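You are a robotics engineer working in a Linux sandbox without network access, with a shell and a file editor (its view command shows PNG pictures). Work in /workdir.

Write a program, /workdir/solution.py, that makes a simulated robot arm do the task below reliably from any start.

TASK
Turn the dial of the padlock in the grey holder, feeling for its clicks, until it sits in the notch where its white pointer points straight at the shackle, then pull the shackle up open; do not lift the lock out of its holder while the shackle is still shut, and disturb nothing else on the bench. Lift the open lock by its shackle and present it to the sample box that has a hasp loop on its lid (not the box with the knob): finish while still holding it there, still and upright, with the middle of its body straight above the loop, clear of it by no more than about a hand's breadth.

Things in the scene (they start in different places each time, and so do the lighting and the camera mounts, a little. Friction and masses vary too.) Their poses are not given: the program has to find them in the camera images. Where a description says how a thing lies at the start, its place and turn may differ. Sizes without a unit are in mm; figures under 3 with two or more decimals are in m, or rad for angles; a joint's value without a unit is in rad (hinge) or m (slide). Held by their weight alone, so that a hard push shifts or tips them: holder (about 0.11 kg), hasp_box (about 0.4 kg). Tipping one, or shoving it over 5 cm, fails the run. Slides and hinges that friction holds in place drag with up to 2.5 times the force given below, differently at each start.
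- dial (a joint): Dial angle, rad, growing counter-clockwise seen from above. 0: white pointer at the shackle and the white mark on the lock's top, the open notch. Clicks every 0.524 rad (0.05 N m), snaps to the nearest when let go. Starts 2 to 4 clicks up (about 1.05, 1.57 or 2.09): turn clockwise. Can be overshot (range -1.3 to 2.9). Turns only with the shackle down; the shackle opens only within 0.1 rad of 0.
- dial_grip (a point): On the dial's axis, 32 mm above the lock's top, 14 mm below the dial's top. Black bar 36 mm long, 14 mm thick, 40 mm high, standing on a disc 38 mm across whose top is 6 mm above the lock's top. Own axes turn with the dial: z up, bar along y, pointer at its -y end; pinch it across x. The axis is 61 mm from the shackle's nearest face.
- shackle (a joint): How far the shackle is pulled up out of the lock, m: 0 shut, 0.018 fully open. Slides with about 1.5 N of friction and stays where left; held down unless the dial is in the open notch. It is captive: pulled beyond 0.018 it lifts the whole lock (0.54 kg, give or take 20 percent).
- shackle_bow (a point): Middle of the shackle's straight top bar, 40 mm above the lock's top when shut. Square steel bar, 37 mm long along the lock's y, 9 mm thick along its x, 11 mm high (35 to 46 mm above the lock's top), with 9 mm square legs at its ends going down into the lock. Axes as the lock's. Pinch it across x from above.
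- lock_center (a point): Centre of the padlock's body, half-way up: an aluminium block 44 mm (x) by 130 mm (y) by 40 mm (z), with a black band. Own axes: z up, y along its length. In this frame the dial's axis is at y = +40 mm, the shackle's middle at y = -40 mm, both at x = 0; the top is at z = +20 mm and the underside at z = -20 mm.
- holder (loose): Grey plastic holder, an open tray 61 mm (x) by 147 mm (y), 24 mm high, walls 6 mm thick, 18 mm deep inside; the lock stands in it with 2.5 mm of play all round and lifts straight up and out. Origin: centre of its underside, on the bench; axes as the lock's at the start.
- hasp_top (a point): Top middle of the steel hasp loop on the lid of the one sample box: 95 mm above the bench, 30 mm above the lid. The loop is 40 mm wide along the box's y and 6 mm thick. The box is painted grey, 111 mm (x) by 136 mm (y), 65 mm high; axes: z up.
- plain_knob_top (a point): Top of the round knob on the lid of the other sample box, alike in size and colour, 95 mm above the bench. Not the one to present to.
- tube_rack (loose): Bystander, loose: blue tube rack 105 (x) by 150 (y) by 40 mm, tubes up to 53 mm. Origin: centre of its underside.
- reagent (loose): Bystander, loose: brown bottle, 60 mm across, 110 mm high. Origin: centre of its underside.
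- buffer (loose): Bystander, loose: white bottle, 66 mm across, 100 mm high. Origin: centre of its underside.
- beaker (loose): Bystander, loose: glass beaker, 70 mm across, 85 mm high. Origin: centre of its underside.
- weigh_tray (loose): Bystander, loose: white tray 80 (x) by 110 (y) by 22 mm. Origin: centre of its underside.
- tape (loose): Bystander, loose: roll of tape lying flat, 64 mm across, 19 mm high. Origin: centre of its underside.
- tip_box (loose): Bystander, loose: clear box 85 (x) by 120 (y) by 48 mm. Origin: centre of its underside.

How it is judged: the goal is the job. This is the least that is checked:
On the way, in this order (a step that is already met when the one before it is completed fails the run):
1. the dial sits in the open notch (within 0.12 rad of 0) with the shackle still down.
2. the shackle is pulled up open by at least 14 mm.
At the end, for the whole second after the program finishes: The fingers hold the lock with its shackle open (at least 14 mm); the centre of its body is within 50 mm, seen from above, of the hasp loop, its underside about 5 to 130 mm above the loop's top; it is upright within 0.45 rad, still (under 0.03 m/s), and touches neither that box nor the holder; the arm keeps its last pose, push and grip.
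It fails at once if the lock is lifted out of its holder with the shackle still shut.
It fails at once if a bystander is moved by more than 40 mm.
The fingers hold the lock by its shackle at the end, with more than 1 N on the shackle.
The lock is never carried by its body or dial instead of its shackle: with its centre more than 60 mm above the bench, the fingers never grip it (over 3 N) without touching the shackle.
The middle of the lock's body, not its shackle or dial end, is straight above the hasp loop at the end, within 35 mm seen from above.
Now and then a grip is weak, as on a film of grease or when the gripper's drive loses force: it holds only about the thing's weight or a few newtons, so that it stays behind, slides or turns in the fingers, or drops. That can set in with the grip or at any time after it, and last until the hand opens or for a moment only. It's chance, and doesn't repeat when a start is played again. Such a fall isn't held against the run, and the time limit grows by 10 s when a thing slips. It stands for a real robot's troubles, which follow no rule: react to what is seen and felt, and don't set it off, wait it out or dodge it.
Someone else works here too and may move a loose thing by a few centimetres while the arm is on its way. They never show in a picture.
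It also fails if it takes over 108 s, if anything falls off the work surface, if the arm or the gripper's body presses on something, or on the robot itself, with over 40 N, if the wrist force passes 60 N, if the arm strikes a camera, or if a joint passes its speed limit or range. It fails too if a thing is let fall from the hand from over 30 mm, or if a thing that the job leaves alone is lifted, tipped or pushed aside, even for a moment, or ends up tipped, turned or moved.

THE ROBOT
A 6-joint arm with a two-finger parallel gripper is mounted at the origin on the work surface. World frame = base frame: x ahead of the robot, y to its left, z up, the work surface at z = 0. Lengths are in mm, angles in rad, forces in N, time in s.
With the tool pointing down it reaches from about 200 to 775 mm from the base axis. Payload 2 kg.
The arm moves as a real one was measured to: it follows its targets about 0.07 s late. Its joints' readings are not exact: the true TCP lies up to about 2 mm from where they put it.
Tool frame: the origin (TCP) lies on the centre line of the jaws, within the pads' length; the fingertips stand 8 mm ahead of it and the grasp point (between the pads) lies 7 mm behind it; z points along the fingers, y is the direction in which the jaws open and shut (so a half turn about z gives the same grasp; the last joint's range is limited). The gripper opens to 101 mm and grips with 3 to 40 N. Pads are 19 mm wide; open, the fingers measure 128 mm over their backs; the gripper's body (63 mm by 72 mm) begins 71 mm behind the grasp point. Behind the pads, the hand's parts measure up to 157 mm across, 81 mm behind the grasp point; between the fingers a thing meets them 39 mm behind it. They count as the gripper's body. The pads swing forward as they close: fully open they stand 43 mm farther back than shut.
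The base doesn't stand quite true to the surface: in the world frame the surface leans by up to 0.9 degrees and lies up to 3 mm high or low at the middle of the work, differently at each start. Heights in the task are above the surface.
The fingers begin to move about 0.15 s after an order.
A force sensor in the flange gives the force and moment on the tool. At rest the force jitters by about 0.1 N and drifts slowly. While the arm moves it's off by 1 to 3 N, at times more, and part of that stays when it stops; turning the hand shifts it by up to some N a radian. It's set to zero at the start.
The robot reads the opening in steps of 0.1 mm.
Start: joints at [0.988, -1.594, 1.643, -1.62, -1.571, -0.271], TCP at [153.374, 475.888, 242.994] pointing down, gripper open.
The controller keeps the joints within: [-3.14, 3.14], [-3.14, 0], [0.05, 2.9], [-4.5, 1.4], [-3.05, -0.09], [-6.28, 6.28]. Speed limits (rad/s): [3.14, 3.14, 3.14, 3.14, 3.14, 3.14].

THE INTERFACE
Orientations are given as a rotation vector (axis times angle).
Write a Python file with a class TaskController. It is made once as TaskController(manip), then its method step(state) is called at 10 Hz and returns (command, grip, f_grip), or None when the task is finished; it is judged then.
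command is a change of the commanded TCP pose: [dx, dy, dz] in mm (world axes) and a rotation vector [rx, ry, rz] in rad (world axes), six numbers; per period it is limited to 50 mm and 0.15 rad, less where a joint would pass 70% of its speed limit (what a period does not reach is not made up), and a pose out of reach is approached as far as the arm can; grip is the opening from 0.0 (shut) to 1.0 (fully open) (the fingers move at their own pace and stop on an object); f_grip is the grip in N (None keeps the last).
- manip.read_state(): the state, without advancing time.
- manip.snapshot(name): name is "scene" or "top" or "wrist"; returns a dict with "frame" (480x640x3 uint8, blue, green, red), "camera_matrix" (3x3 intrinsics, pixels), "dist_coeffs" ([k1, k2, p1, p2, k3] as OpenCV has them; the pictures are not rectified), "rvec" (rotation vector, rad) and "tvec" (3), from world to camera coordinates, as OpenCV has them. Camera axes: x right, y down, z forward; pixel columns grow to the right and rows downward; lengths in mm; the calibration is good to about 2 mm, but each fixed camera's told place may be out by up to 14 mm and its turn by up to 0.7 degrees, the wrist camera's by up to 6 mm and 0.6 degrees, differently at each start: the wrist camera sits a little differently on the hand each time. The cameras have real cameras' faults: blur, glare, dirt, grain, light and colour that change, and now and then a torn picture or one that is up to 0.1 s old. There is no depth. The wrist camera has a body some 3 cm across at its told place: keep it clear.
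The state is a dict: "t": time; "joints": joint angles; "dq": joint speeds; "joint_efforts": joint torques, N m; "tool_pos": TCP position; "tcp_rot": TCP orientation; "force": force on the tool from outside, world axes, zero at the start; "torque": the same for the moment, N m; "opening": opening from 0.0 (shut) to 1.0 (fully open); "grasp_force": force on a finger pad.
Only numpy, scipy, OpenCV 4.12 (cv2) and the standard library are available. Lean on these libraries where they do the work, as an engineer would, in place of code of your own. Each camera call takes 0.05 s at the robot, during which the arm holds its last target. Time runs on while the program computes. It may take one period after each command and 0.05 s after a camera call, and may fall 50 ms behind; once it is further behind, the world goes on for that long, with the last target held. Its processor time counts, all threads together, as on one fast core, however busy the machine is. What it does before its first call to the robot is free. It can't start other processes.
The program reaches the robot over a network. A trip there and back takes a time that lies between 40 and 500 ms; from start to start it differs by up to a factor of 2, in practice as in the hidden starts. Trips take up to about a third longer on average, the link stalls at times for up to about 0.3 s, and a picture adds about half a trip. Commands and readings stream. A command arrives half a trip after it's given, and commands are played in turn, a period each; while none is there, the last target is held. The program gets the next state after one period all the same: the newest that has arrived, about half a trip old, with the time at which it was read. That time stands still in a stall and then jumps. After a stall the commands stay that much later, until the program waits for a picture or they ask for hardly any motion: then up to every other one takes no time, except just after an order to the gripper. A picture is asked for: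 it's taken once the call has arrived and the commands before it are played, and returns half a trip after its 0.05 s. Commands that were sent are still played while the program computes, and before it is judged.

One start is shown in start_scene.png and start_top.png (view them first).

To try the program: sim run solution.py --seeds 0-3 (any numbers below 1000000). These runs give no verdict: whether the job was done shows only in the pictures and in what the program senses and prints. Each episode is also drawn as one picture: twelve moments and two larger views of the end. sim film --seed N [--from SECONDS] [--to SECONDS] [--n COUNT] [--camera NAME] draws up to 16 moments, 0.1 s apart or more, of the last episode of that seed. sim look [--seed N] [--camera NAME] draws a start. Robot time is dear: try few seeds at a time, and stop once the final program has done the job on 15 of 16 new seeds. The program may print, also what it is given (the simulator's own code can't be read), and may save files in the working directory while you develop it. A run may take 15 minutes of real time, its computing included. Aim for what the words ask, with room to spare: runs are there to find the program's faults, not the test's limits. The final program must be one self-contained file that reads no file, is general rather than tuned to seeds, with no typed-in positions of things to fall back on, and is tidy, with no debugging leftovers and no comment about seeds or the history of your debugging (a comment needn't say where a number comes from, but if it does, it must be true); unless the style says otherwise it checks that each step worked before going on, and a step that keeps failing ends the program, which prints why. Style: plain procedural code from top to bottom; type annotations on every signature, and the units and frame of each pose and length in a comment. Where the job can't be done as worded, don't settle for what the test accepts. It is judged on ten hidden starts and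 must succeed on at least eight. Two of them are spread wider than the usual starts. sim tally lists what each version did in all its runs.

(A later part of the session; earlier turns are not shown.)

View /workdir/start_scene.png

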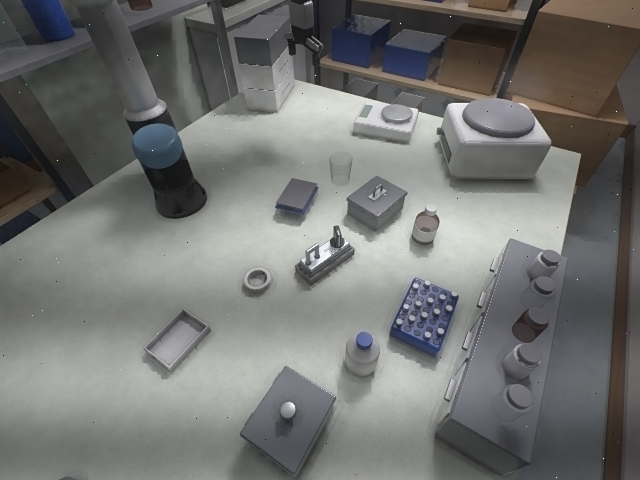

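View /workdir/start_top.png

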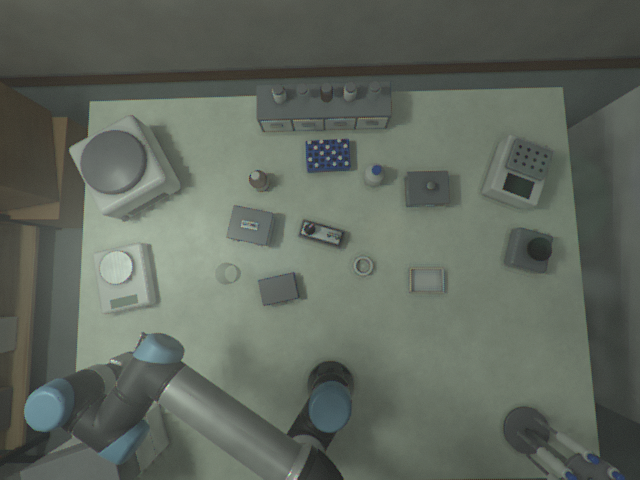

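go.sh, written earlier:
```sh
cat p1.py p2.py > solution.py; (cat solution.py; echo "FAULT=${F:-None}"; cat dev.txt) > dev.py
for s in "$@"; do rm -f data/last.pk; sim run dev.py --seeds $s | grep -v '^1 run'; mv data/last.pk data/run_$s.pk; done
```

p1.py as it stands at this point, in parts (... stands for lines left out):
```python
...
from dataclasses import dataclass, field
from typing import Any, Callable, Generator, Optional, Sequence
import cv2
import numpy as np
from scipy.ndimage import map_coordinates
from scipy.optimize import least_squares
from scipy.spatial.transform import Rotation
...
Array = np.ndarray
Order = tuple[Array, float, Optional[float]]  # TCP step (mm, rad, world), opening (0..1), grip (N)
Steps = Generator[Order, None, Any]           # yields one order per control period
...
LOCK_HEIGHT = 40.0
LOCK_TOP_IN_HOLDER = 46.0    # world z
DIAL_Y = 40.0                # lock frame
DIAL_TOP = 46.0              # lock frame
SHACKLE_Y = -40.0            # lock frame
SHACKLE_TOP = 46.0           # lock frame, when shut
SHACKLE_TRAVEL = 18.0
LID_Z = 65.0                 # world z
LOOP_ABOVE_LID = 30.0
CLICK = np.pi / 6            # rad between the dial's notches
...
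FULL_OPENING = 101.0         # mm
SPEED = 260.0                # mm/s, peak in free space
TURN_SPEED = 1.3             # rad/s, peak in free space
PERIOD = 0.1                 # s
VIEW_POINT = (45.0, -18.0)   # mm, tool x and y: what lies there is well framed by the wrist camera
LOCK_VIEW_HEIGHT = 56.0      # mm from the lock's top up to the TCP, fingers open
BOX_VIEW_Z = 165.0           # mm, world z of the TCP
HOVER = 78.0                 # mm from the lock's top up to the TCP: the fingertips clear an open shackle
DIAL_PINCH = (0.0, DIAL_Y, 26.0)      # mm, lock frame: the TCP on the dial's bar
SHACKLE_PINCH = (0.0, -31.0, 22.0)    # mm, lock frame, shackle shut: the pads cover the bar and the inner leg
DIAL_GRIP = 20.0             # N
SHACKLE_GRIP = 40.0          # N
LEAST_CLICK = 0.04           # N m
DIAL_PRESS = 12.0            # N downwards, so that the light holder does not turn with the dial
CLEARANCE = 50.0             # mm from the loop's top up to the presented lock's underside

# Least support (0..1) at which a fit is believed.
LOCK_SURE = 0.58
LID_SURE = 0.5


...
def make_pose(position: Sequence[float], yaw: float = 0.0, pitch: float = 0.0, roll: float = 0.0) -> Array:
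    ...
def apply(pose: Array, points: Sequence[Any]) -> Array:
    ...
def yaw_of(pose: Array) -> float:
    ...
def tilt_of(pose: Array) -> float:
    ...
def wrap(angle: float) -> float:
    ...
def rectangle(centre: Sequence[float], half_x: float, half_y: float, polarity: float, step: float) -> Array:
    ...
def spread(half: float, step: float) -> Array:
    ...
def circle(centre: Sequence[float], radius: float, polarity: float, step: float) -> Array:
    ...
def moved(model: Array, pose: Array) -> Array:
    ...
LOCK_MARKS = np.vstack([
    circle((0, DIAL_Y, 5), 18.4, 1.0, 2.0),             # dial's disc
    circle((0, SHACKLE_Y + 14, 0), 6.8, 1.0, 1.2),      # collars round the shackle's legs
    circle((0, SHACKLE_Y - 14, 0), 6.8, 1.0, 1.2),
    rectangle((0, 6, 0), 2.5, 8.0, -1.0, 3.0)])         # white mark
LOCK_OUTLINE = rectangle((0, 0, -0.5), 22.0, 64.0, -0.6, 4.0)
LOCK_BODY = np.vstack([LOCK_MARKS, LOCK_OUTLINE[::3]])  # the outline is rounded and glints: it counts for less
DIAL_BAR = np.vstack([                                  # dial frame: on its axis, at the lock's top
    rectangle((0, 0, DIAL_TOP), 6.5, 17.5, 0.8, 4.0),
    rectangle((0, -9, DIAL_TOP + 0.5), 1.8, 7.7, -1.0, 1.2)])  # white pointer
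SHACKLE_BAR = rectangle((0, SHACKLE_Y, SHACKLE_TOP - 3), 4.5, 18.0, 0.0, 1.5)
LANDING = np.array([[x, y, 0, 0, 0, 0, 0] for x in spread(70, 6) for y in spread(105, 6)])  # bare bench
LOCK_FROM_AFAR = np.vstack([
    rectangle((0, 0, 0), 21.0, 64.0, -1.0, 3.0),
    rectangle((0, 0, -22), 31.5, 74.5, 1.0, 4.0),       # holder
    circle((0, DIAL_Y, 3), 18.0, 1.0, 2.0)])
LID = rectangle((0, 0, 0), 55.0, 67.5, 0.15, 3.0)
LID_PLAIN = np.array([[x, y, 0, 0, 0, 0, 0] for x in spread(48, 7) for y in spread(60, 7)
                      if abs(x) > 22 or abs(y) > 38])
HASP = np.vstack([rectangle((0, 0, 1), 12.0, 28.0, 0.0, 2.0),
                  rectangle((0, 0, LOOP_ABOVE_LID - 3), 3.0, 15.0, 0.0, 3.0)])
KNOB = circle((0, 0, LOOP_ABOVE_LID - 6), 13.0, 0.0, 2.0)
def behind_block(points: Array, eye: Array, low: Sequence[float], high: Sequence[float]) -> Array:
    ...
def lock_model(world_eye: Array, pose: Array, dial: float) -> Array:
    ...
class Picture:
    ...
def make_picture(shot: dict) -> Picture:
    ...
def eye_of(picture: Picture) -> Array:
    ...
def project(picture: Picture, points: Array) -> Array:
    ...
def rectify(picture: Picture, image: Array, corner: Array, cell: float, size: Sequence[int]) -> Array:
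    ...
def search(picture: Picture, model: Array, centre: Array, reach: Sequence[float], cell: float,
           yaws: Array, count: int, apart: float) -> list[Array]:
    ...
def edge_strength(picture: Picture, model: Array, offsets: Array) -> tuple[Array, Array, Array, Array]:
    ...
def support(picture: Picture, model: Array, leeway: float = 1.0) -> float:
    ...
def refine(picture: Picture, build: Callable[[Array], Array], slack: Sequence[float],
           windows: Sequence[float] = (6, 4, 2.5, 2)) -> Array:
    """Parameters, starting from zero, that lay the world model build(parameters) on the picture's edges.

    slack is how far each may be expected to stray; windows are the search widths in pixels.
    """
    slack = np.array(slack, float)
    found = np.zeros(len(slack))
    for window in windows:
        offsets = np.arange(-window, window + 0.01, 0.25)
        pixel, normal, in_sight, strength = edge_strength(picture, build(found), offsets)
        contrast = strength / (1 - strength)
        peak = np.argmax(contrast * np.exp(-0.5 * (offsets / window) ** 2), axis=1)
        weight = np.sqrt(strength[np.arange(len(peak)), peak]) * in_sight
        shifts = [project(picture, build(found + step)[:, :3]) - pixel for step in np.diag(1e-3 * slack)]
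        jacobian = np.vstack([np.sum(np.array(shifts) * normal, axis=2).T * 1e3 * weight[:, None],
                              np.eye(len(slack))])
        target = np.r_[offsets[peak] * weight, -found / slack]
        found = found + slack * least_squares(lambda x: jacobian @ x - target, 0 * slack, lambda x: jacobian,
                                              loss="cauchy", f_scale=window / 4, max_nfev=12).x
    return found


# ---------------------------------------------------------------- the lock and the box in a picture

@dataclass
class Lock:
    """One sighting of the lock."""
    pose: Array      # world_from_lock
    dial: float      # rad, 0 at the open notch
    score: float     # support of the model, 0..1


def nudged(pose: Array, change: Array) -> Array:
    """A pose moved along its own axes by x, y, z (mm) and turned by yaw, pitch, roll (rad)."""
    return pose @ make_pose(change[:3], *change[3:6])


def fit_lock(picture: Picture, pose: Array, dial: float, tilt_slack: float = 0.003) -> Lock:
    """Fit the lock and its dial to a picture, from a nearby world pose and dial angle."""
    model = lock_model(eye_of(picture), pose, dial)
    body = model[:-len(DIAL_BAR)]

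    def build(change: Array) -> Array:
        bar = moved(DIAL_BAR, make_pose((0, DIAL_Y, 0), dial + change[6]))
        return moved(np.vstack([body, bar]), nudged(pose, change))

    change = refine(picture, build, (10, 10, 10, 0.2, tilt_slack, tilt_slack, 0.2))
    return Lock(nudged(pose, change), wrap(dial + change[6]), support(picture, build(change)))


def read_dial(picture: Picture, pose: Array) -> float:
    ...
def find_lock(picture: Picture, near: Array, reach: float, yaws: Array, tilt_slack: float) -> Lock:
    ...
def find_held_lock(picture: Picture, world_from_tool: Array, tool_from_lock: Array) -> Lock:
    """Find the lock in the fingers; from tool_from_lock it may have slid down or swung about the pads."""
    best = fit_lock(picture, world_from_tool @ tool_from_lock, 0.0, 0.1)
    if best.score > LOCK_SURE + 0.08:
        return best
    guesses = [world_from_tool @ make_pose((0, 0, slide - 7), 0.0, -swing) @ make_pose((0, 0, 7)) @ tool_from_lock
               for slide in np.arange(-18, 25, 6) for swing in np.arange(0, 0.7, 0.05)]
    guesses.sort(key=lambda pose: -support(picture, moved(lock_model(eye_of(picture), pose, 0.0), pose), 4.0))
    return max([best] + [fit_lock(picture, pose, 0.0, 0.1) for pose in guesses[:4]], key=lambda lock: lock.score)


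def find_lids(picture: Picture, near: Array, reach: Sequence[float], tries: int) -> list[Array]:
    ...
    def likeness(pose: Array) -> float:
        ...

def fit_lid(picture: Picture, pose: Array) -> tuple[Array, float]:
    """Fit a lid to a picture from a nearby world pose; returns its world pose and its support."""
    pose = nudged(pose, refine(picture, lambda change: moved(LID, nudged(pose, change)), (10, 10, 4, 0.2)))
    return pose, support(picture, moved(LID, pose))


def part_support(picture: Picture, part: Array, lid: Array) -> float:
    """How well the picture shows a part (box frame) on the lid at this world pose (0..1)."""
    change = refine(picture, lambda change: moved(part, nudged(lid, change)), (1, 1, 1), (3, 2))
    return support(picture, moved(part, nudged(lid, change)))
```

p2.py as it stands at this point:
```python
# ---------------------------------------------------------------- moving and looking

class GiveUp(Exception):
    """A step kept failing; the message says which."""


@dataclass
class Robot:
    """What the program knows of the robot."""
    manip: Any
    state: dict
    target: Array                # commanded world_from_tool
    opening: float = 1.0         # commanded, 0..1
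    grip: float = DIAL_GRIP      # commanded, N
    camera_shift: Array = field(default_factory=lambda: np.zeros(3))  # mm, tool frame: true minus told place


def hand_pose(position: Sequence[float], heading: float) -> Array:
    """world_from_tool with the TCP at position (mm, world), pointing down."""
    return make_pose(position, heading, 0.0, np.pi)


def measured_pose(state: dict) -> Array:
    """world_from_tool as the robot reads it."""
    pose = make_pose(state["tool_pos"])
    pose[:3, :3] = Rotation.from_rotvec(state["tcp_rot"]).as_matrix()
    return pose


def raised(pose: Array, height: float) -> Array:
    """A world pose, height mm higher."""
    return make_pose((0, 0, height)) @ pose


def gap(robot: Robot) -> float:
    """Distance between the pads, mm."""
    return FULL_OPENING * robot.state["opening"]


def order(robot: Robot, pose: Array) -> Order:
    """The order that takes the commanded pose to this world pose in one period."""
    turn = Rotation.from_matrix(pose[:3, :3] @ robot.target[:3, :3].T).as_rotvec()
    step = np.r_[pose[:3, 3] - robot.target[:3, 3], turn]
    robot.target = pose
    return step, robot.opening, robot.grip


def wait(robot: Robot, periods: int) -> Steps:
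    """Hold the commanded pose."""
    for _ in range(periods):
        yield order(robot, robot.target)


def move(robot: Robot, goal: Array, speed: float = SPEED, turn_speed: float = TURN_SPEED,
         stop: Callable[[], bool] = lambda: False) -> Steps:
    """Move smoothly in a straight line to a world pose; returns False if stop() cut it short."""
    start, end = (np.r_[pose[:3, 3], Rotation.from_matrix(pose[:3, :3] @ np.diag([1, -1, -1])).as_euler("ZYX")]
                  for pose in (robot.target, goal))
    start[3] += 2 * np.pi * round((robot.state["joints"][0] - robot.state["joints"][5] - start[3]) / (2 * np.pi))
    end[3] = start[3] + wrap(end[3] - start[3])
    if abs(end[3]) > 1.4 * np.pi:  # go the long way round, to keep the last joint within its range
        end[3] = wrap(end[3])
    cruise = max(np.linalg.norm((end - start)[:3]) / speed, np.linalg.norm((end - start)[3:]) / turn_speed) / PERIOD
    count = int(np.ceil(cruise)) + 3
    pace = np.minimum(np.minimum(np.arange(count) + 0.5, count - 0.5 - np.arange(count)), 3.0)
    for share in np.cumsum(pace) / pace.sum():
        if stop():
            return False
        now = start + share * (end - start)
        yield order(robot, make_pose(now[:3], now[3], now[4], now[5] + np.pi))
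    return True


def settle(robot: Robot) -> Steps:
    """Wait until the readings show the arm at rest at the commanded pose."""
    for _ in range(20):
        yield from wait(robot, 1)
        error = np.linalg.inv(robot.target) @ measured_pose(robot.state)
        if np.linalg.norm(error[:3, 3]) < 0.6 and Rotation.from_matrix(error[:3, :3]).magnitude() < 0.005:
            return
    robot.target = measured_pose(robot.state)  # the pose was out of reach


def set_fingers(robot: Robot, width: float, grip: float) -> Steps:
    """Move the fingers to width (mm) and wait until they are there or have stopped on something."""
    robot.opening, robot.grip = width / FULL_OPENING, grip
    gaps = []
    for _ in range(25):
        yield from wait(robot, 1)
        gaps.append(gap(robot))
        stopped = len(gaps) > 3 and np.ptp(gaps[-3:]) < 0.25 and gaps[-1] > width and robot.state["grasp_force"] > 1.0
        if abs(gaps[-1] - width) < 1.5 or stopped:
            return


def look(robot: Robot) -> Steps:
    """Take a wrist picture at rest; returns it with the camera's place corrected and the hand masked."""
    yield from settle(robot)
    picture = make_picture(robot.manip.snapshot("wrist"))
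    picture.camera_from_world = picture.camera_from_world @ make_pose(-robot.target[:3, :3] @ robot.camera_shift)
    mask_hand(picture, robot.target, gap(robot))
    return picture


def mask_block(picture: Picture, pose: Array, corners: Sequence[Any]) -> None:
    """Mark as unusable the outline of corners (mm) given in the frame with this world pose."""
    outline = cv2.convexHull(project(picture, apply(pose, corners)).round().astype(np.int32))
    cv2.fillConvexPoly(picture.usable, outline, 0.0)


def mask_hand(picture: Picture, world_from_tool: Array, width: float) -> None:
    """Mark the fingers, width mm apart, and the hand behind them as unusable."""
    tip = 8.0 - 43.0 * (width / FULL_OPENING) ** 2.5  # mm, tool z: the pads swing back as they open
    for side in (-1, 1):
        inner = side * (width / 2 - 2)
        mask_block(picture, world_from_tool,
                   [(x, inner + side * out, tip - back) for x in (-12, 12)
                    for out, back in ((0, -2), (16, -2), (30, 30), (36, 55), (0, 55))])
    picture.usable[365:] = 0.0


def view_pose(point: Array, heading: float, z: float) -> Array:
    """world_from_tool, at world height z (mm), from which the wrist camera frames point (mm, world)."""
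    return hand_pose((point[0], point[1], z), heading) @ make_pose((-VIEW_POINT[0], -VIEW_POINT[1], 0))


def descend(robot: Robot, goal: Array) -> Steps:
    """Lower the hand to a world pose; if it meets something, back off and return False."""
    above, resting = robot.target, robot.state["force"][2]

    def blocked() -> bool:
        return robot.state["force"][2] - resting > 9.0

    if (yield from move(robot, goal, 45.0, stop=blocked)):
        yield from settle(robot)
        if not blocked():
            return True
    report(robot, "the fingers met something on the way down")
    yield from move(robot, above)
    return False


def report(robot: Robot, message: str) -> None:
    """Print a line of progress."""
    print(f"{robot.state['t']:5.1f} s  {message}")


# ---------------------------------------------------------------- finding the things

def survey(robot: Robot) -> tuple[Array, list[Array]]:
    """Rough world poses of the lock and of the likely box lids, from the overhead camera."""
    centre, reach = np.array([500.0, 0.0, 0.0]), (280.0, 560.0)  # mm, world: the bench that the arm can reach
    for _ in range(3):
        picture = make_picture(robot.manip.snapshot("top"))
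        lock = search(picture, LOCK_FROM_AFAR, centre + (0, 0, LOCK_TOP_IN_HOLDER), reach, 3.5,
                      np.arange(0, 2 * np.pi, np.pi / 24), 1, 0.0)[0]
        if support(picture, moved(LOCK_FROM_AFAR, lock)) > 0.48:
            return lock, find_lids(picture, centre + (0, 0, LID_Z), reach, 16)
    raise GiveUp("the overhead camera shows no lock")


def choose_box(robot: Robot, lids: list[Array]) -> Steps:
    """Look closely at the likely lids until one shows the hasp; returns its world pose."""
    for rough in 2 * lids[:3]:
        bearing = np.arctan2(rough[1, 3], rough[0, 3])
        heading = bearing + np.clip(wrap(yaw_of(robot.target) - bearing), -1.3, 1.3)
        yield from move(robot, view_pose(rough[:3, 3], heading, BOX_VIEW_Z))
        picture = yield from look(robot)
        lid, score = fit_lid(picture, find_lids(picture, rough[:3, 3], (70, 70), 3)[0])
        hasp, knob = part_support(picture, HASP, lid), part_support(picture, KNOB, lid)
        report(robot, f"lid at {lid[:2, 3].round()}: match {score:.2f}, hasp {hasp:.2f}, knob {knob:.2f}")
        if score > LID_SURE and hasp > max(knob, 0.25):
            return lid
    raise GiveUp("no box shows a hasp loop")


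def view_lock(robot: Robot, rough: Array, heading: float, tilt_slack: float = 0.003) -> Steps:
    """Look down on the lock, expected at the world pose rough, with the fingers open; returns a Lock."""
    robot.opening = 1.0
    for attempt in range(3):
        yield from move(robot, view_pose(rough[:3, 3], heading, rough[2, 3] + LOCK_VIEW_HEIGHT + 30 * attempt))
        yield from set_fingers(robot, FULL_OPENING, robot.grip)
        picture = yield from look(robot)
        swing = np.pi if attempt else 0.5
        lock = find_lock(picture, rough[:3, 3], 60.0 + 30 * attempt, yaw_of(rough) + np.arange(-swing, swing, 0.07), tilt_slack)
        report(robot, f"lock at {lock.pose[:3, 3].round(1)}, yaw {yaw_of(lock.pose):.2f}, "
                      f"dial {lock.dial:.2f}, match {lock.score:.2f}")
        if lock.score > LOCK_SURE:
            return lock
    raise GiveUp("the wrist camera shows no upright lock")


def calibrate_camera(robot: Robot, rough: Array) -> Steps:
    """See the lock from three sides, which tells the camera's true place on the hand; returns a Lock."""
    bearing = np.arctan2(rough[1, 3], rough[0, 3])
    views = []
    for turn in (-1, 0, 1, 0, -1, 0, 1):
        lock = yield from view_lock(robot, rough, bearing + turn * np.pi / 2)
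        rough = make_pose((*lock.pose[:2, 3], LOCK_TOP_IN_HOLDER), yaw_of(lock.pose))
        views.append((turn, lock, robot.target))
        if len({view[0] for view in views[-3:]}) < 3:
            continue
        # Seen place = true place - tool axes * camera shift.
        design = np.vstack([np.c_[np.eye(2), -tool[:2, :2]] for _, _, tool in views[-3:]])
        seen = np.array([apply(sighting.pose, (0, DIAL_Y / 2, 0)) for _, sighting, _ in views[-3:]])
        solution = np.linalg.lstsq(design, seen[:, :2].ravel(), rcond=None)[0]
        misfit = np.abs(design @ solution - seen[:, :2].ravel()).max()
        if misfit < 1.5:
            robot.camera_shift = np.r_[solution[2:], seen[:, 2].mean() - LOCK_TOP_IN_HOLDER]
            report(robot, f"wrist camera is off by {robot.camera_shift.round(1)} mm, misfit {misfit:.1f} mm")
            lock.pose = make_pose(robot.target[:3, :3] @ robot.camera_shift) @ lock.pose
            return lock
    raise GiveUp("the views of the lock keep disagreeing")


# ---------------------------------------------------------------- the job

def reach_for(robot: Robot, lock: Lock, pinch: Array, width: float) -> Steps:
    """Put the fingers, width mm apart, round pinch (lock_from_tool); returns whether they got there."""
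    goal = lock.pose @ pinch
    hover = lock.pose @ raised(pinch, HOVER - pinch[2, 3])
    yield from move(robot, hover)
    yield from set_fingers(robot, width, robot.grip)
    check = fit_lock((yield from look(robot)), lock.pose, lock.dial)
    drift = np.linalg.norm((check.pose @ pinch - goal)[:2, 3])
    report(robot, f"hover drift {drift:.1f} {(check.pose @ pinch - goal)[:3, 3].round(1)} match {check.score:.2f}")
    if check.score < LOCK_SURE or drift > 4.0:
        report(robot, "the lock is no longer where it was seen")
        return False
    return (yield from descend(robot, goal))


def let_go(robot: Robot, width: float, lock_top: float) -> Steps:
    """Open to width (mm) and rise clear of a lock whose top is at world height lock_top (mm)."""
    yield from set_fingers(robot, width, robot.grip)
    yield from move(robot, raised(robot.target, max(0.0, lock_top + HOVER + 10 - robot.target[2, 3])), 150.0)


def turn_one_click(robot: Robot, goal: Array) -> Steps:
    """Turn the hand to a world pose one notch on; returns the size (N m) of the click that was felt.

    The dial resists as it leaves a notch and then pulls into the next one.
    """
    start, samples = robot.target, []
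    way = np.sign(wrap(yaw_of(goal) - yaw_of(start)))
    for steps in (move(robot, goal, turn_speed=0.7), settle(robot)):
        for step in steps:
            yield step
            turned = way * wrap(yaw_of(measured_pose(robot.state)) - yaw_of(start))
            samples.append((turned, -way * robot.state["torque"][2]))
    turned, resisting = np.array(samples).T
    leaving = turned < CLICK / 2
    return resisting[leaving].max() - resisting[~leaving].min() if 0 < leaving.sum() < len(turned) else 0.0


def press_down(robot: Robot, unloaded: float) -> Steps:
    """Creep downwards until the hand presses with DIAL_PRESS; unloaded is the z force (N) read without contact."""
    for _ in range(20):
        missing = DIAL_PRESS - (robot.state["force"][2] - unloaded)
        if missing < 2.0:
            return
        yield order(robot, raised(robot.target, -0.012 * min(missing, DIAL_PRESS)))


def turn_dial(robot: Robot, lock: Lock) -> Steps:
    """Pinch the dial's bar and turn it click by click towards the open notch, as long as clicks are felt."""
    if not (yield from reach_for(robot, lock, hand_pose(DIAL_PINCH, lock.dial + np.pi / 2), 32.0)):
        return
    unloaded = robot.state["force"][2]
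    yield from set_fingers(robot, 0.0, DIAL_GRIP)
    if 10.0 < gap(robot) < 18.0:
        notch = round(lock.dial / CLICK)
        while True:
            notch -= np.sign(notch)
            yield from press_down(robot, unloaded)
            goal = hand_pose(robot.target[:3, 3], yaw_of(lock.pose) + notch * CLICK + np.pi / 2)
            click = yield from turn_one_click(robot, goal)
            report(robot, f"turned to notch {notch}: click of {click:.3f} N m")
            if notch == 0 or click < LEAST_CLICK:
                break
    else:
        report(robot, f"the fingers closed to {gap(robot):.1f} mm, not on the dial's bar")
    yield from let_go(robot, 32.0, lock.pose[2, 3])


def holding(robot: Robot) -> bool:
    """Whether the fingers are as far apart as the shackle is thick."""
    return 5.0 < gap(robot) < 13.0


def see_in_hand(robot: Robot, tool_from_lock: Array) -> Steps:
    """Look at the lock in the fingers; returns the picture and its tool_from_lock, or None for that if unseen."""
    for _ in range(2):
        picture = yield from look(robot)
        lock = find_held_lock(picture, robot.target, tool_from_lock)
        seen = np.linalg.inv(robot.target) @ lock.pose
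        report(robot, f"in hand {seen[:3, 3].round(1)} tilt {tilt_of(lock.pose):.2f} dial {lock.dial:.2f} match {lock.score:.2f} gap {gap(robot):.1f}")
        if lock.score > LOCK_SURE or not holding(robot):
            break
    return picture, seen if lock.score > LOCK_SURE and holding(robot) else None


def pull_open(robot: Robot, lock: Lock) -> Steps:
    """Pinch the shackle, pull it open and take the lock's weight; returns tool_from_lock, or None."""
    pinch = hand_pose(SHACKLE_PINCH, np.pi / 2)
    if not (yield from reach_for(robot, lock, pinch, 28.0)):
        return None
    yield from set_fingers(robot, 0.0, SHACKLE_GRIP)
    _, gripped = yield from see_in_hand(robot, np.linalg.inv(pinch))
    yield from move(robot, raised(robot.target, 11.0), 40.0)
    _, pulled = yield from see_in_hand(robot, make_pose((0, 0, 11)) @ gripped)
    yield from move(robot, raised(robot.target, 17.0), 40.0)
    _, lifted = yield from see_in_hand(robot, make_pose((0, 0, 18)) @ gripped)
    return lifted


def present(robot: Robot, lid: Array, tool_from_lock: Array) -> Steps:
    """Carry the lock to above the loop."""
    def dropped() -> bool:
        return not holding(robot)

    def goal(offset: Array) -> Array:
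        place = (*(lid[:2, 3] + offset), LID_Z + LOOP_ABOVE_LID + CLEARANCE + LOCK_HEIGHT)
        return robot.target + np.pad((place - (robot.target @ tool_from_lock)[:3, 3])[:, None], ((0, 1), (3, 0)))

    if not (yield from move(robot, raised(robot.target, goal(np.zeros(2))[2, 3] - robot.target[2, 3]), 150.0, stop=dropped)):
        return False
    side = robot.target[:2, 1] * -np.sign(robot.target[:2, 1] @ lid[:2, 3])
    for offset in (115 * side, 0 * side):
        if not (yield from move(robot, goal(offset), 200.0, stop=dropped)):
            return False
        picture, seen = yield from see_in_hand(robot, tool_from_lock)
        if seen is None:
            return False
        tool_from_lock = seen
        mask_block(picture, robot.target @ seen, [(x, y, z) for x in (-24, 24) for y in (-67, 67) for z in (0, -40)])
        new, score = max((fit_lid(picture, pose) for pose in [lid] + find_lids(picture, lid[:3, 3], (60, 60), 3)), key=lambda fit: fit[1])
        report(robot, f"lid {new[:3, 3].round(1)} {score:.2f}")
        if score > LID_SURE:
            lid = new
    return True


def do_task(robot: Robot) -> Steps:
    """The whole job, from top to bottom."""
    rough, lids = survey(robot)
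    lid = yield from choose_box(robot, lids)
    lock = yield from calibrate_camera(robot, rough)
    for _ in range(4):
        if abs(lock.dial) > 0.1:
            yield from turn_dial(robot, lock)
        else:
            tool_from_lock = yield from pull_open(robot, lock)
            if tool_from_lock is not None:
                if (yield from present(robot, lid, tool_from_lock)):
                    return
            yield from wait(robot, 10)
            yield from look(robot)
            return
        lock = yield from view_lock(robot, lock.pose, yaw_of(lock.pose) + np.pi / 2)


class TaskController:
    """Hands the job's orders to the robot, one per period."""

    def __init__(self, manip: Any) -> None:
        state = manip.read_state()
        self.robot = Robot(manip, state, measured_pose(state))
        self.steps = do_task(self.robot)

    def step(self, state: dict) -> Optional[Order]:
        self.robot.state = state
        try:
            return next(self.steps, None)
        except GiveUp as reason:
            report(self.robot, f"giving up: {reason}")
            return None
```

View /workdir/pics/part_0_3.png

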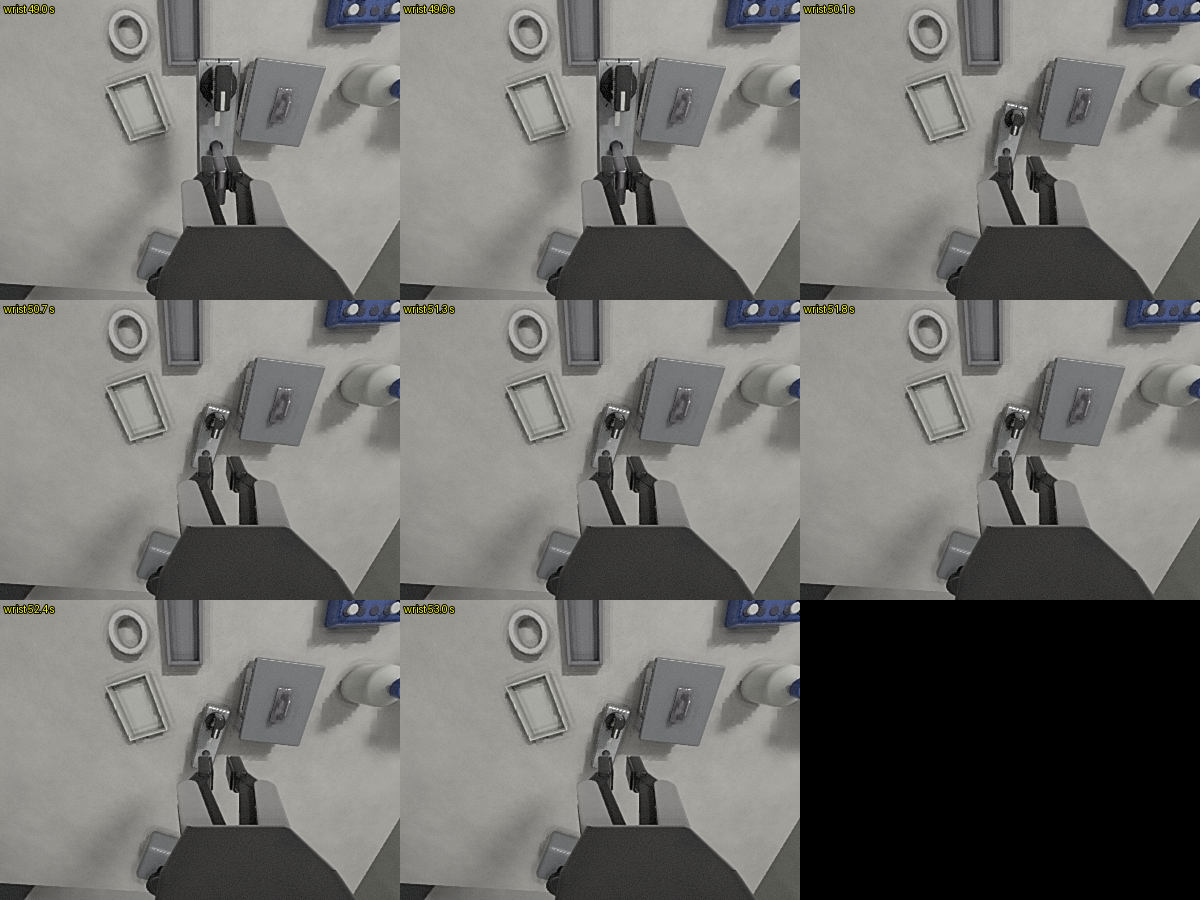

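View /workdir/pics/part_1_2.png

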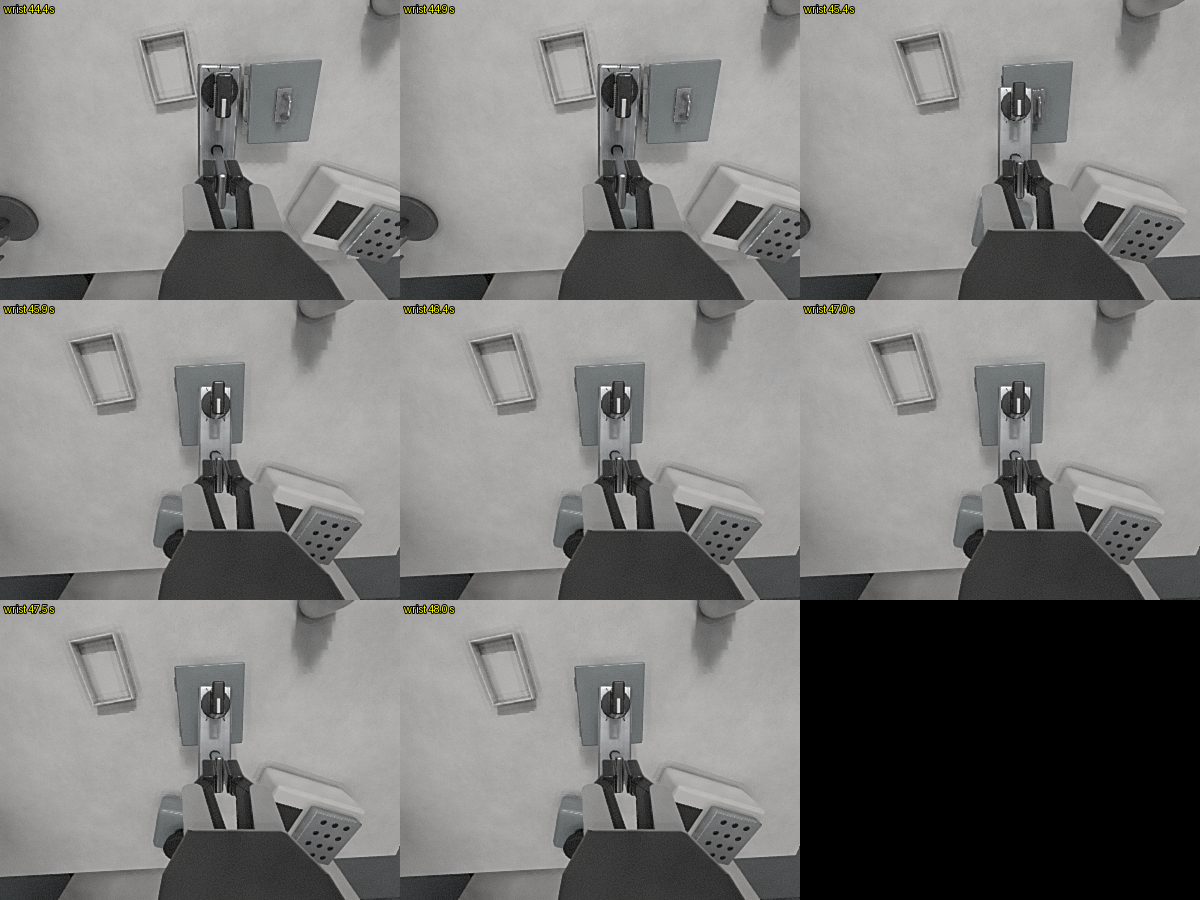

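```bash
cd /workdir; python3 - <<'E'
s=open('p1.py').read()
s=s.replace("""LANDING = np.array([[x, y, 0, 0, 0, 0, 0] for x in spread(70, 6) for y in spread(105, 6)])  # bare bench
""","""LOCK_CORNERS = np.array([(x, y, z) for x in (-24, 24) for y in (-67, 67) for z in (0, -LOCK_HEIGHT)])
""")
s=s.replace("CLEARANCE = 50.0 ","CLEARANCE = 55.0 ")
s=s.replace("for slide in np.arange(-18, 25, 6) for swing in np.arange(0, 0.7, 0.05)]","for slide in np.arange(-12, 37, 6) for swing in np.arange(0, 0.65, 0.06)]")
s=s.replace('''def fit_lock(picture''','''def read_shackle(picture: Picture, pose: Array) -> float:
    """How far (mm) the shackle stands open, from its top bar's parallax, for a lock at this world pose."""
    lifts = np.arange(0, SHACKLE_TRAVEL + 0.1, 2.0)
    return float(max(lifts, key=lambda lift: support(picture, moved(SHACKLE_BAR, pose @ make_pose((0, 0, lift))))))


def fit_lock(picture''')
s=s.replace('''def part_support(''','''def find_bare_bench(picture: Picture, near: Array) -> Array:
    """A place (mm, world) on the bench, close to near, with room round it to stand the lock."""
    cell, half = 4.0, 100
    corner = np.r_[near[:2] - cell * half, 0.0]
    size = (2 * half + 1, 2 * half + 1)
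    shade = cv2.GaussianBlur(rectify(picture, picture.shade, corner, cell, size), (0, 0), 1.0)
    bare = np.hypot(cv2.Sobel(shade, -1, 1, 0), cv2.Sobel(shade, -1, 0, 1)) / 8 < 0.012
    bare &= rectify(picture, picture.usable, corner, cell, size) > 0.99
    room = cell * cv2.distanceTransform(np.pad(bare, 1).astype(np.uint8), cv2.DIST_L2, 5)[1:-1, 1:-1]
    x, y = np.meshgrid(*(start + cell * np.arange(size[0]) for start in corner[:2]))
    merit = np.minimum(room, 100.0) - 0.05 * np.hypot(x - near[0], y - near[1])
    merit[np.abs(np.hypot(x, y) - 490) > 210] = -np.inf  # beyond the arm's easy reach
    best = np.argmax(merit)
    return np.array([x.flat[best], y.flat[best], 0.0])


def part_support(''')
open('p1.py','w').write(s)

s=open('p2.py').read()
s=s.replace("""    camera_shift: Array = field(default_factory=lambda: np.zeros(3))  # mm, tool frame: true minus told place
""","""    camera_shift: Array = field(default_factory=lambda: np.zeros(3))  # mm, tool frame: true minus told place
    held: Array = field(default_factory=lambda: np.eye(4))            # tool_from_lock, as last seen in the fingers
""")
s=s.replace("""    end[3] = start[3] + wrap(end[3] - start[3])
    if abs(end[3]) > 1.4 * np.pi:  # go the long way round, to keep the last joint within its range
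        end[3] = wrap(end[3])
""","""    turn = wrap(end[3] - start[3])
    if abs(turn) < 1.5 * CLICK or -2.8 < start[3] + turn < 4.6:
        end[3] = start[3] + turn
    else:  # go the long way round, to leave the last joint room for the dial
        end[3] = wrap(end[3] - 1.0) + 1.0
""")
a=s.index("def settle("); b=s.index("def set_fingers")
s=s[:a]+'''def settle(robot: Robot) -> Steps:
    """Wait until the readings show the arm at rest at the commanded pose (it yields a little to a load)."""
    for _ in range(20):
        yield from wait(robot, 1)
        error = np.linalg.inv(robot.target) @ measured_pose(robot.state)
        off, turned = np.linalg.norm(error[:3, 3]), Rotation.from_matrix(error[:3, :3]).magnitude()
        if off < 4.0 and turned < 0.02 and np.abs(robot.state["dq"]).max() < 0.02:
            return
    robot.target = measured_pose(robot.state)  # the pose was out of reach


'''+s[b:]
s=s.replace('''        report(robot, f"lock at {lock.pose[:3, 3].round(1)}, yaw {yaw_of(lock.pose):.2f}, "
                      f"dial {lock.dial:.2f}, match {lock.score:.2f}")
''','''        lock.shackle = read_shackle(picture, lock.pose)
        report(robot, f"lock at {lock.pose[:3, 3].round()}, yaw {yaw_of(lock.pose):.2f}, dial {lock.dial:.2f}, "
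                      f"shackle {lock.shackle:.0f} mm: match {lock.score:.2f}")
''')
s=s.replace('''    report(robot, f"hover drift {drift:.1f} {(check.pose @ pinch - goal)[:3, 3].round(1)} match {check.score:.2f}")
''','')
s=s.replace('''def calibrate_camera(''','''def view_from_dial_end(robot: Robot, rough: Array) -> Steps:
    """Look down on the lock, expected at the world pose rough, with the hand turned as for the shackle."""
    standing = tilt_of(rough) < 0.05
    pose = make_pose(rough[:3, 3], yaw_of(rough)) if standing else rough
    return (yield from view_lock(robot, pose, yaw_of(rough) + np.pi / 2, 0.003 if standing else 0.2))


def find_fallen_lock(robot: Robot, near: Array) -> Steps:
    """Look from high up for a lock that fell near a place (mm, world), onto the bench or a thing on it."""
    robot.opening = 1.0
    for turn in (0.0, np.pi / 2, np.pi / 2):
        yield from move(robot, view_pose(near, yaw_of(robot.target) + turn, FALL_VIEW_Z))
        yield from set_fingers(robot, FULL_OPENING, robot.grip)
        picture = yield from look(robot)
        for top in LOCK_HEIGHT + np.array([0.0, 25.0, 50.0, 75.0]):
            lock = find_lock(picture, np.r_[near[:2], top], 130.0, np.arange(0, 2 * np.pi, 0.08), 0.2)
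            if lock.score > LOCK_SURE:
                return lock.pose
    raise GiveUp("the fallen lock is not to be seen standing anywhere near")


def calibrate_camera(''')
a=s.index("def let_go("); b=s.index("def turn_one_click")
s=s[:a]+'''def let_go(robot: Robot) -> Steps:
    """Open the fingers a little and draw them back clear of the lock."""
    yield from set_fingers(robot, APPROACH_WIDTH, robot.grip)
    yield from move(robot, robot.target @ make_pose((0, 0, -55)), 200.0)


'''+s[b:]
s=s.replace('''def reach_for(robot: Robot, lock: Lock, pinch: Array, width: float) -> Steps:
    """Put the fingers, width mm apart, round pinch (lock_from_tool); returns whether they got there."""''','''def reach_for(robot: Robot, lock: Lock, pinch: Array) -> Steps:
    """Put the parted fingers round pinch (lock_from_tool); returns whether they got there."""''')
s=s.replace("yield from set_fingers(robot, width, robot.grip)\n    check","yield from set_fingers(robot, APPROACH_WIDTH, robot.grip)\n    check")
s=s.replace("# ---------------------------------------------------------------- the job","# ---------------------------------------------------------------- the dial")
a=s.index("def turn_one_click("); b=s.index("class TaskController")
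s=s[:a]+'''def press_down(robot: Robot, unloaded: float) -> Steps:
    """Creep downwards until the hand presses with DIAL_PRESS; unloaded is the z force (N) read without contact."""
    for _ in range(12):
        missing = DIAL_PRESS - (robot.state["force"][2] - unloaded)
        if missing < 3.0:
            return
        yield order(robot, raised(robot.target, -0.012 * min(missing, DIAL_PRESS)))


def turn_one_click(robot: Robot, angle: float) -> Steps:
    """Turn the hand by angle (rad, counter-clockwise from above); returns the size (N m) of the click felt.

    The dial resists as it leaves a notch and then pulls into the next one.
    """
    start, way, samples = yaw_of(robot.target), np.sign(angle), []
    for steps in (move(robot, robot.target @ make_pose((0, 0, 0), -angle), turn_speed=0.7), settle(robot)):
        for step in steps:
            yield step
            samples.append((way * wrap(yaw_of(measured_pose(robot.state)) - start), -way * robot.state["torque"][2]))
    turned, resisting = np.array(samples).T
    leaving = turned < CLICK / 2
    return resisting[leaving].max() - resisting[~leaving].min() if 0 < leaving.sum() < len(turned) else 0.0


def turn_dial(robot: Robot, lock: Lock) -> Steps:
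    """Pinch the dial's bar and turn it notch by notch towards the open one, for as long as it clicks."""
    if not (yield from reach_for(robot, lock, hand_pose(DIAL_PINCH, lock.dial + np.pi / 2))):
        return
    unloaded = robot.state["force"][2]
    yield from set_fingers(robot, 0.0, DIAL_GRIP)
    if 10.0 < gap(robot) < 18.0:
        angle, first = lock.dial, round(lock.dial / CLICK)
        for left in reversed(range(max(abs(first), 1))):
            notch = left * CLICK * np.sign(first)
            yield from press_down(robot, unloaded)
            click = yield from turn_one_click(robot, notch - angle)
            angle = notch
            report(robot, f"felt a click of {click:.2f} N m, {left} to go")
            if click < LEAST_CLICK:
                break
    else:
        report(robot, f"the fingers closed to {gap(robot):.1f} mm, which is not the dial's bar")
    yield from let_go(robot)


def set_dial(robot: Robot, lock: Lock) -> Steps:
    """Turn the dial until its pointer is seen at the open notch; returns the last sighting of the lock."""
    for _ in range(4):
        if abs(lock.dial) < DIAL_TOLERANCE:
            break
        yield from turn_dial(robot, lock)
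        lock = yield from view_from_dial_end(robot, lock.pose)
    if abs(lock.dial) >= DIAL_TOLERANCE:
        raise GiveUp("the dial does not come to the open notch")
    return lock


# ---------------------------------------------------------------- the shackle

def pinching(robot: Robot) -> bool:
    """Whether the fingers are as far apart as the shackle is thick."""
    return 5.0 < gap(robot) < 13.0


def gripping(robot: Robot) -> bool:
    """Whether the fingers pinch the shackle with the force asked for."""
    return pinching(robot) and robot.state["grasp_force"] > SHACKLE_GRIP / 2


def check_hold(robot: Robot, expected: Array) -> Steps:
    """Look at the lock in the fingers and update robot.held.

    Returns whether it is gripped at expected (tool_from_lock), and the picture with the lock masked.
    """
    for _ in range(2):
        picture = yield from look(robot)
        if not pinching(robot):
            report(robot, "the shackle is not between the fingers")
            return False, picture
        lock = find_held_lock(picture, robot.target, expected)
        if lock.score > LOCK_SURE:
            robot.held = np.linalg.inv(robot.target) @ lock.pose
            break
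    mask_block(picture, robot.target @ robot.held, LOCK_CORNERS)
    slip = np.linalg.inv(expected) @ robot.held
    shift, swing = np.linalg.norm(slip[:3, 3]), tilt_of(slip)
    report(robot, f"lock in hand, {shift:.1f} mm and {swing:.2f} rad from where it should be, "
                  f"grip {robot.state['grasp_force']:.0f} N: match {lock.score:.2f}")
    return lock.score > LOCK_SURE and gripping(robot) and shift < 7.0 and swing < 0.12, picture


def lower_and_let_go(robot: Robot, rest_top: float) -> Steps:
    """Lower the held lock until it stands with its top at world height rest_top (mm), and let go."""
    if pinching(robot):
        # The shackle sliding back in takes up the last 6 mm.
        drop = max(0.0, robot.target[2, 3] - (rest_top + np.linalg.inv(robot.held)[2, 3] - 6.0))
        goal, loaded = raised(robot.target, -drop), robot.state["force"][2]
        if drop > 45.0:
            yield from move(robot, raised(goal, 45.0), 120.0, stop=lambda: robot.state["force"][2] - loaded > 9.0)
        yield from move(robot, goal, 40.0, stop=lambda: robot.state["force"][2] - loaded > 15.0)
        yield from settle(robot)
    yield from let_go(robot)


def pull_open(robot: Robot, lock: Lock) -> Steps:
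    """Pinch the shackle, pull it open and take the lock's weight; returns False, the hand free, if that failed.

    The first pull is short: if the lock comes along with it, it is still well inside its holder.
    """
    pinch = raised(hand_pose(SHACKLE_PINCH, np.pi / 2), lock.shackle)
    if not (yield from reach_for(robot, lock, pinch)):
        return False
    yield from set_fingers(robot, 0.0, SHACKLE_GRIP)
    robot.held = np.linalg.inv(pinch)
    travel = SHACKLE_TRAVEL - lock.shackle
    for pull in ([11.0] if travel > 11.0 else []) + [travel + 9.0]:
        yield from move(robot, lock.pose @ raised(pinch, pull), 40.0)
        good, _ = yield from check_hold(robot, np.linalg.inv(raised(pinch, min(pull, travel))))
        if not good:
            report(robot, "the shackle did not come up with the fingers")
            yield from lower_and_let_go(robot, lock.pose[2, 3])
            return False
    report(robot, "the shackle is open and carries the lock")
    return True


# ---------------------------------------------------------------- presenting

def holding_at(robot: Robot, place: Array, top: float) -> Array:
    """world_from_tool that holds the lock upright over place (mm, world) with its top at world height top (mm)."""
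    return make_pose((place[0], place[1], top), yaw_of(robot.target @ robot.held)) @ np.linalg.inv(robot.held)


def present(robot: Robot, lid: Array) -> Steps:
    """Carry the lock to above the loop on the lid last seen at this world pose; returns False if the grip fails.

    The box may have been moved, so it is looked at again from beside it and once more from above it.
    """
    def slipping() -> bool:
        return not gripping(robot)

    firm, top = robot.held, LID_Z + LOOP_ABOVE_LID + CLEARANCE + LOCK_HEIGHT
    yield from move(robot, raised(robot.target, max(0.0, top - (robot.target @ firm)[2, 3])), 180.0, stop=slipping)
    towards_base = robot.target[:3, 1] * -np.sign(robot.target[:2, 1] @ lid[:2, 3])
    beside = True
    for _ in range(6):
        aim = lid[:3, 3] + beside * 115.0 * towards_base
        arrived = yield from move(robot, holding_at(robot, aim, top), 220.0, stop=slipping)
        good, picture = yield from check_hold(robot, firm)
        if not good:
            return False
        if not arrived:
            continue
        guesses = [lid] + find_lids(picture, lid[:3, 3], (70, 70), 3)
        seen, score = max((fit_lid(picture, guess) for guess in guesses), key=lambda fit: fit[1])
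        miss = np.linalg.norm((seen - robot.target @ robot.held)[:2, 3])
        report(robot, f"lid at {seen[:2, 3].round()}, {miss:.0f} mm from under the lock: match {score:.2f}")
        if score > LID_SURE and miss < 10.0:
            yield from wait(robot, 2)
            return gripping(robot)
        if score > LID_SURE:
            lid = make_pose((*seen[:2, 3], LID_Z), yaw_of(seen))
        beside = score <= LID_SURE
    raise GiveUp("the lock cannot be brought over the loop")


def recover(robot: Robot) -> Steps:
    """After the grip failed on the way: stand the lock on bare bench, or find where it fell; returns its world pose."""
    place = (measured_pose(robot.state) @ robot.held)[:3, 3]
    if pinching(robot):
        report(robot, "the grip is not firm: setting the lock down to grip it anew")
        _, picture = yield from check_hold(robot, robot.held)
        lock = robot.target @ robot.held
        sag = max(0.0, SAFE_Z - apply(lock, LOCK_CORNERS)[:, 2].min())
        across = np.r_[(find_bare_bench(picture, place) - robot.target[:3, 3])[:2], sag]
        for goal in (raised(robot.target, sag), make_pose(across) @ robot.target):
            yield from move(robot, goal, 150.0, stop=lambda: not pinching(robot))
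        place = (measured_pose(robot.state) @ robot.held)[:3, 3]
        if pinching(robot):
            yield from lower_and_let_go(robot, LOCK_HEIGHT)
            place = apply(robot.target, (-SHACKLE_PINCH[1], 0, 0))
            return make_pose((*place[:2], LOCK_HEIGHT), yaw_of(lock))
    report(robot, "the lock has fallen")
    return (yield from find_fallen_lock(robot, place))


# ---------------------------------------------------------------- the job

def do_task(robot: Robot) -> Steps:
    """The whole job, from top to bottom."""
    rough, lids = survey(robot)
    lid = yield from choose_box(robot, lids)
    lock = yield from calibrate_camera(robot, rough)
    for _ in range(5):
        lock = yield from set_dial(robot, lock)
        rough = lock.pose
        if (yield from pull_open(robot, lock)):
            if (yield from present(robot, lid)):
                report(robot, "done: the open lock is held above the hasp loop")
                return
            rough = yield from recover(robot)
        lock = yield from view_from_dial_end(robot, rough)
    raise GiveUp("the lock cannot be opened and held by its shackle")


'''+s[b:]
open('p2.py','w').write(s)
s=open('p1.py').read()
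s=s.replace("""    score: float     # support of the model, 0..1
""","""    score: float     # support of the model, 0..1
    shackle: float = 0.0  # mm open
""")
s=s.replace("HOVER = 78.0 ","""FALL_VIEW_Z = 190.0          # mm, world z of the TCP
SAFE_Z = 135.0               # mm, world z that clears every loose thing on the bench
APPROACH_WIDTH = 30.0        # mm between the pads as they come down round the dial or the shackle
HOVER = 78.0 """)
s=s.replace("LEAST_CLICK =","DIAL_TOLERANCE = 0.09        # rad\nLEAST_CLICK =")
open('p1.py','w').write(s)
E
F="(2.0,99,0)" bash go.sh 5; F="(6,99,3)" bash go.sh 6; F="(6,99,0)" bash go.sh 7
```

```text
seed 5: ran (45.89 s, 0.72 s of it while the program computed)
  peaks (forces smoothed over 0.04 s; joint_speed as a share of its limit): {'wrist_N': 11.48, 'joint_speed': 0.42}
  printed:
      3.9 s  lid at [627. 285.]: match 0.68, hasp 0.58, knob 0.30
      7.1 s  lock at [494.  97.  42.], yaw 0.05, dial 1.07, shackle 10 mm: match 0.75
      9.4 s  lock at [498.  99.  41.], yaw 0.04, dial 1.04, shackle 2 mm: match 0.79
     11.8 s  lock at [496. 103.  41.], yaw 0.04, dial 1.05, shackle 2 mm: match 0.78
     11.8 s  wrist camera is off by [-2.7 -1.5 -4.5] mm, misfit 0.0 mm
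     19.6 s  felt a click of 0.08 N m, 1 to go
     21.1 s  felt a click of 0.08 N m, 0 to go
     23.4 s  lock at [495. 100.  46.], yaw 0.03, dial 0.01, shackle 2 mm: match 0.79
     29.1 s  lock in hand, 1.0 mm and 0.00 rad from where it should be, grip 34 N: match 0.83
    FAULT 30.1083
     30.5 s  lock in hand, 7.7 mm and 0.01 rad from where it should be, grip 0 N: match 0.83
     30.5 s  the shackle did not come up with the fingers
     33.9 s  lock at [495.  98.  46.], yaw 0.02, dial -0.00, shackle 18 mm: match 0.77
     39.2 s  lock in hand, 1.3 mm and 0.01 rad from where it should be, grip 35 N: match 0.82
     39.2 s  the shackle is open and carries the lock
     42.3 s  lock in hand, 0.2 mm and 0.00 rad from where it should be, grip 35 N: match 0.81
     42.3 s  lid at [625. 283.], 113 mm from under the lock: match 0.64
     43.8 s  lock in hand, 0.4 mm and 0.00 rad from where it should be, grip 35 N: match 0.79
     43.8 s  lid at [625. 283.], 1 mm from under the lock: match 0.74
     44.4 s  done: the open lock is held above the hasp loop
seed 5 drawn, picture: /workdir/pics/film_14_5.png
seed 6: ran (63.83 s, 0.62 s of it while the program computed)
  peaks (forces smoothed over 0.04 s; joint_speed as a share of its limit): {'wrist_N': 10.4, 'joint_speed': 0.41}
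  printed:
      3.9 s  lid at [611. 163.]: match 0.74, hasp 0.72, knob 0.30
      7.5 s  lock at [ 652. -105.   48.], yaw -0.44, dial 1.88, shackle 0 mm: match 0.74
     10.1 s  lock at [ 652. -108.   51.], yaw -0.45, dial 1.86, shackle 0 mm: match 0.73
     12.5 s  lock at [ 654. -108.   50.], yaw -0.45, dial 1.84, shackle 4 mm: match 0.75
     12.5 s  wrist camera is off by [ 1.1 -1.2  3.8] mm, misfit 0.4 mm
     21.3 s  felt a click of 0.06 N m, 3 to go
     22.8 s  felt a click of 0.16 N m, 2 to go
     24.7 s  felt a click of 0.13 N m, 1 to go
     26.2 s  felt a click of 0.09 N m, 0 to go
     28.6 s  lock at [ 653. -107.   45.], yaw -0.46, dial -0.00, shackle 4 mm: match 0.74
     34.9 s  lock in hand, 1.6 mm and 0.01 rad from where it should be, grip 34 N: match 0.79
     36.4 s  lock in hand, 3.2 mm and 0.01 rad from where it should be, grip 35 N: match 0.79
     36.4 s  the shackle is open and carries the lock
    FAULT 39.8333
     40.2 s  lock in hand, 28.2 mm and 0.36 rad from where it should be, grip 4 N: match 0.78
     40.2 s  the grip is not firm: setting the lock down to grip it anew
     40.8 s  lock in hand, 0.1 mm and 0.00 rad from where it should be, grip 4 N: match 0.78
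     50.1 s  lock at [227. 331.  43.], yaw -0.45, dial 0.00, shackle 12 mm: match 0.66
     56.2 s  lock in hand, 4.2 mm and 0.02 rad from where it should be, grip 35 N: match 0.73
     56.2 s  the shackle is open and carries the lock
     59.8 s  lock in hand, 0.7 mm and 0.01 rad from where it should be, grip 35 N: match 0.78
     59.8 s  lid at [610. 165.], 113 mm from under the lock: match 0.69
     61.6 s  lock in hand, 0.3 mm and 0.00 rad from where it should be, grip 35 N: match 0.78
     61.6 s  lid at [610. 164.], 1 mm from under the lock: match 0.76
     62.3 s  done: the open lock is held above the hasp loop
seed 6 drawn, picture: /workdir/pics/film_15_6.png
seed 7: ran (56.59 s, 0.93 s of it while the program computed)
  peaks (forces smoothed over 0.04 s; joint_speed as a share of its limit): {'wrist_N': 12.14, 'joint_speed': 0.42}
  printed:
      3.2 s  lid at [518. 388.]: match 0.75, hasp 0.63, knob 0.33
      6.7 s  lock at [504. -29.  48.], yaw -0.17, dial 2.14, shackle 0 mm: match 0.72
      9.1 s  lock at [500. -28.  46.], yaw -0.17, dial 2.12, shackle 4 mm: match 0.78
     11.6 s  lock at [499. -31.  47.], yaw -0.18, dial 2.10, shackle 2 mm: match 0.77
     11.6 s  wrist camera is off by [1.6 2.1 0.8] mm, misfit 0.2 mm
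     20.4 s  felt a click of 0.11 N m, 3 to go
     22.4 s  felt a click of 0.10 N m, 2 to go
     23.9 s  felt a click of 0.10 N m, 1 to go
     25.4 s  felt a click of 0.13 N m, 0 to go
     27.8 s  lock at [501. -30.  45.], yaw -0.21, dial -0.00, shackle 2 mm: match 0.79
     33.8 s  lock in hand, 1.5 mm and 0.00 rad from where it should be, grip 34 N: match 0.81
     35.2 s  lock in hand, 1.4 mm and 0.00 rad from where it should be, grip 35 N: match 0.81
     35.2 s  the shackle is open and carries the lock
    FAULT 38.7333
     39.4 s  the shackle is not between the fingers
     39.4 s  the lock has fallen
     42.9 s  lock at [397. 384.  43.], yaw -0.11, dial -0.01, shackle 6 mm: match 0.73
     49.1 s  lock in hand, 0.7 mm and 0.01 rad from where it should be, grip 34 N: match 0.76
     50.4 s  lock in hand, 3.4 mm and 0.01 rad from where it should be, grip 35 N: match 0.76
     50.4 s  the shackle is open and carries the lock
     52.7 s  lock in hand, 0.4 mm and 0.00 rad from where it should be, grip 35 N: match 0.81
     52.7 s  lid at [522. 389.], 119 mm from under the lock: match 0.77
     54.5 s  lock in hand, 0.3 mm and 0.00 rad from where it should be, grip 35 N: match 0.76
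     54.5 s  lid at [520. 389.], 2 mm from under the lock: match 0.73
     55.1 s  done: the open lock is held above the hasp loop
seed 7 drawn, picture: /workdir/pics/film_16_7.png
```

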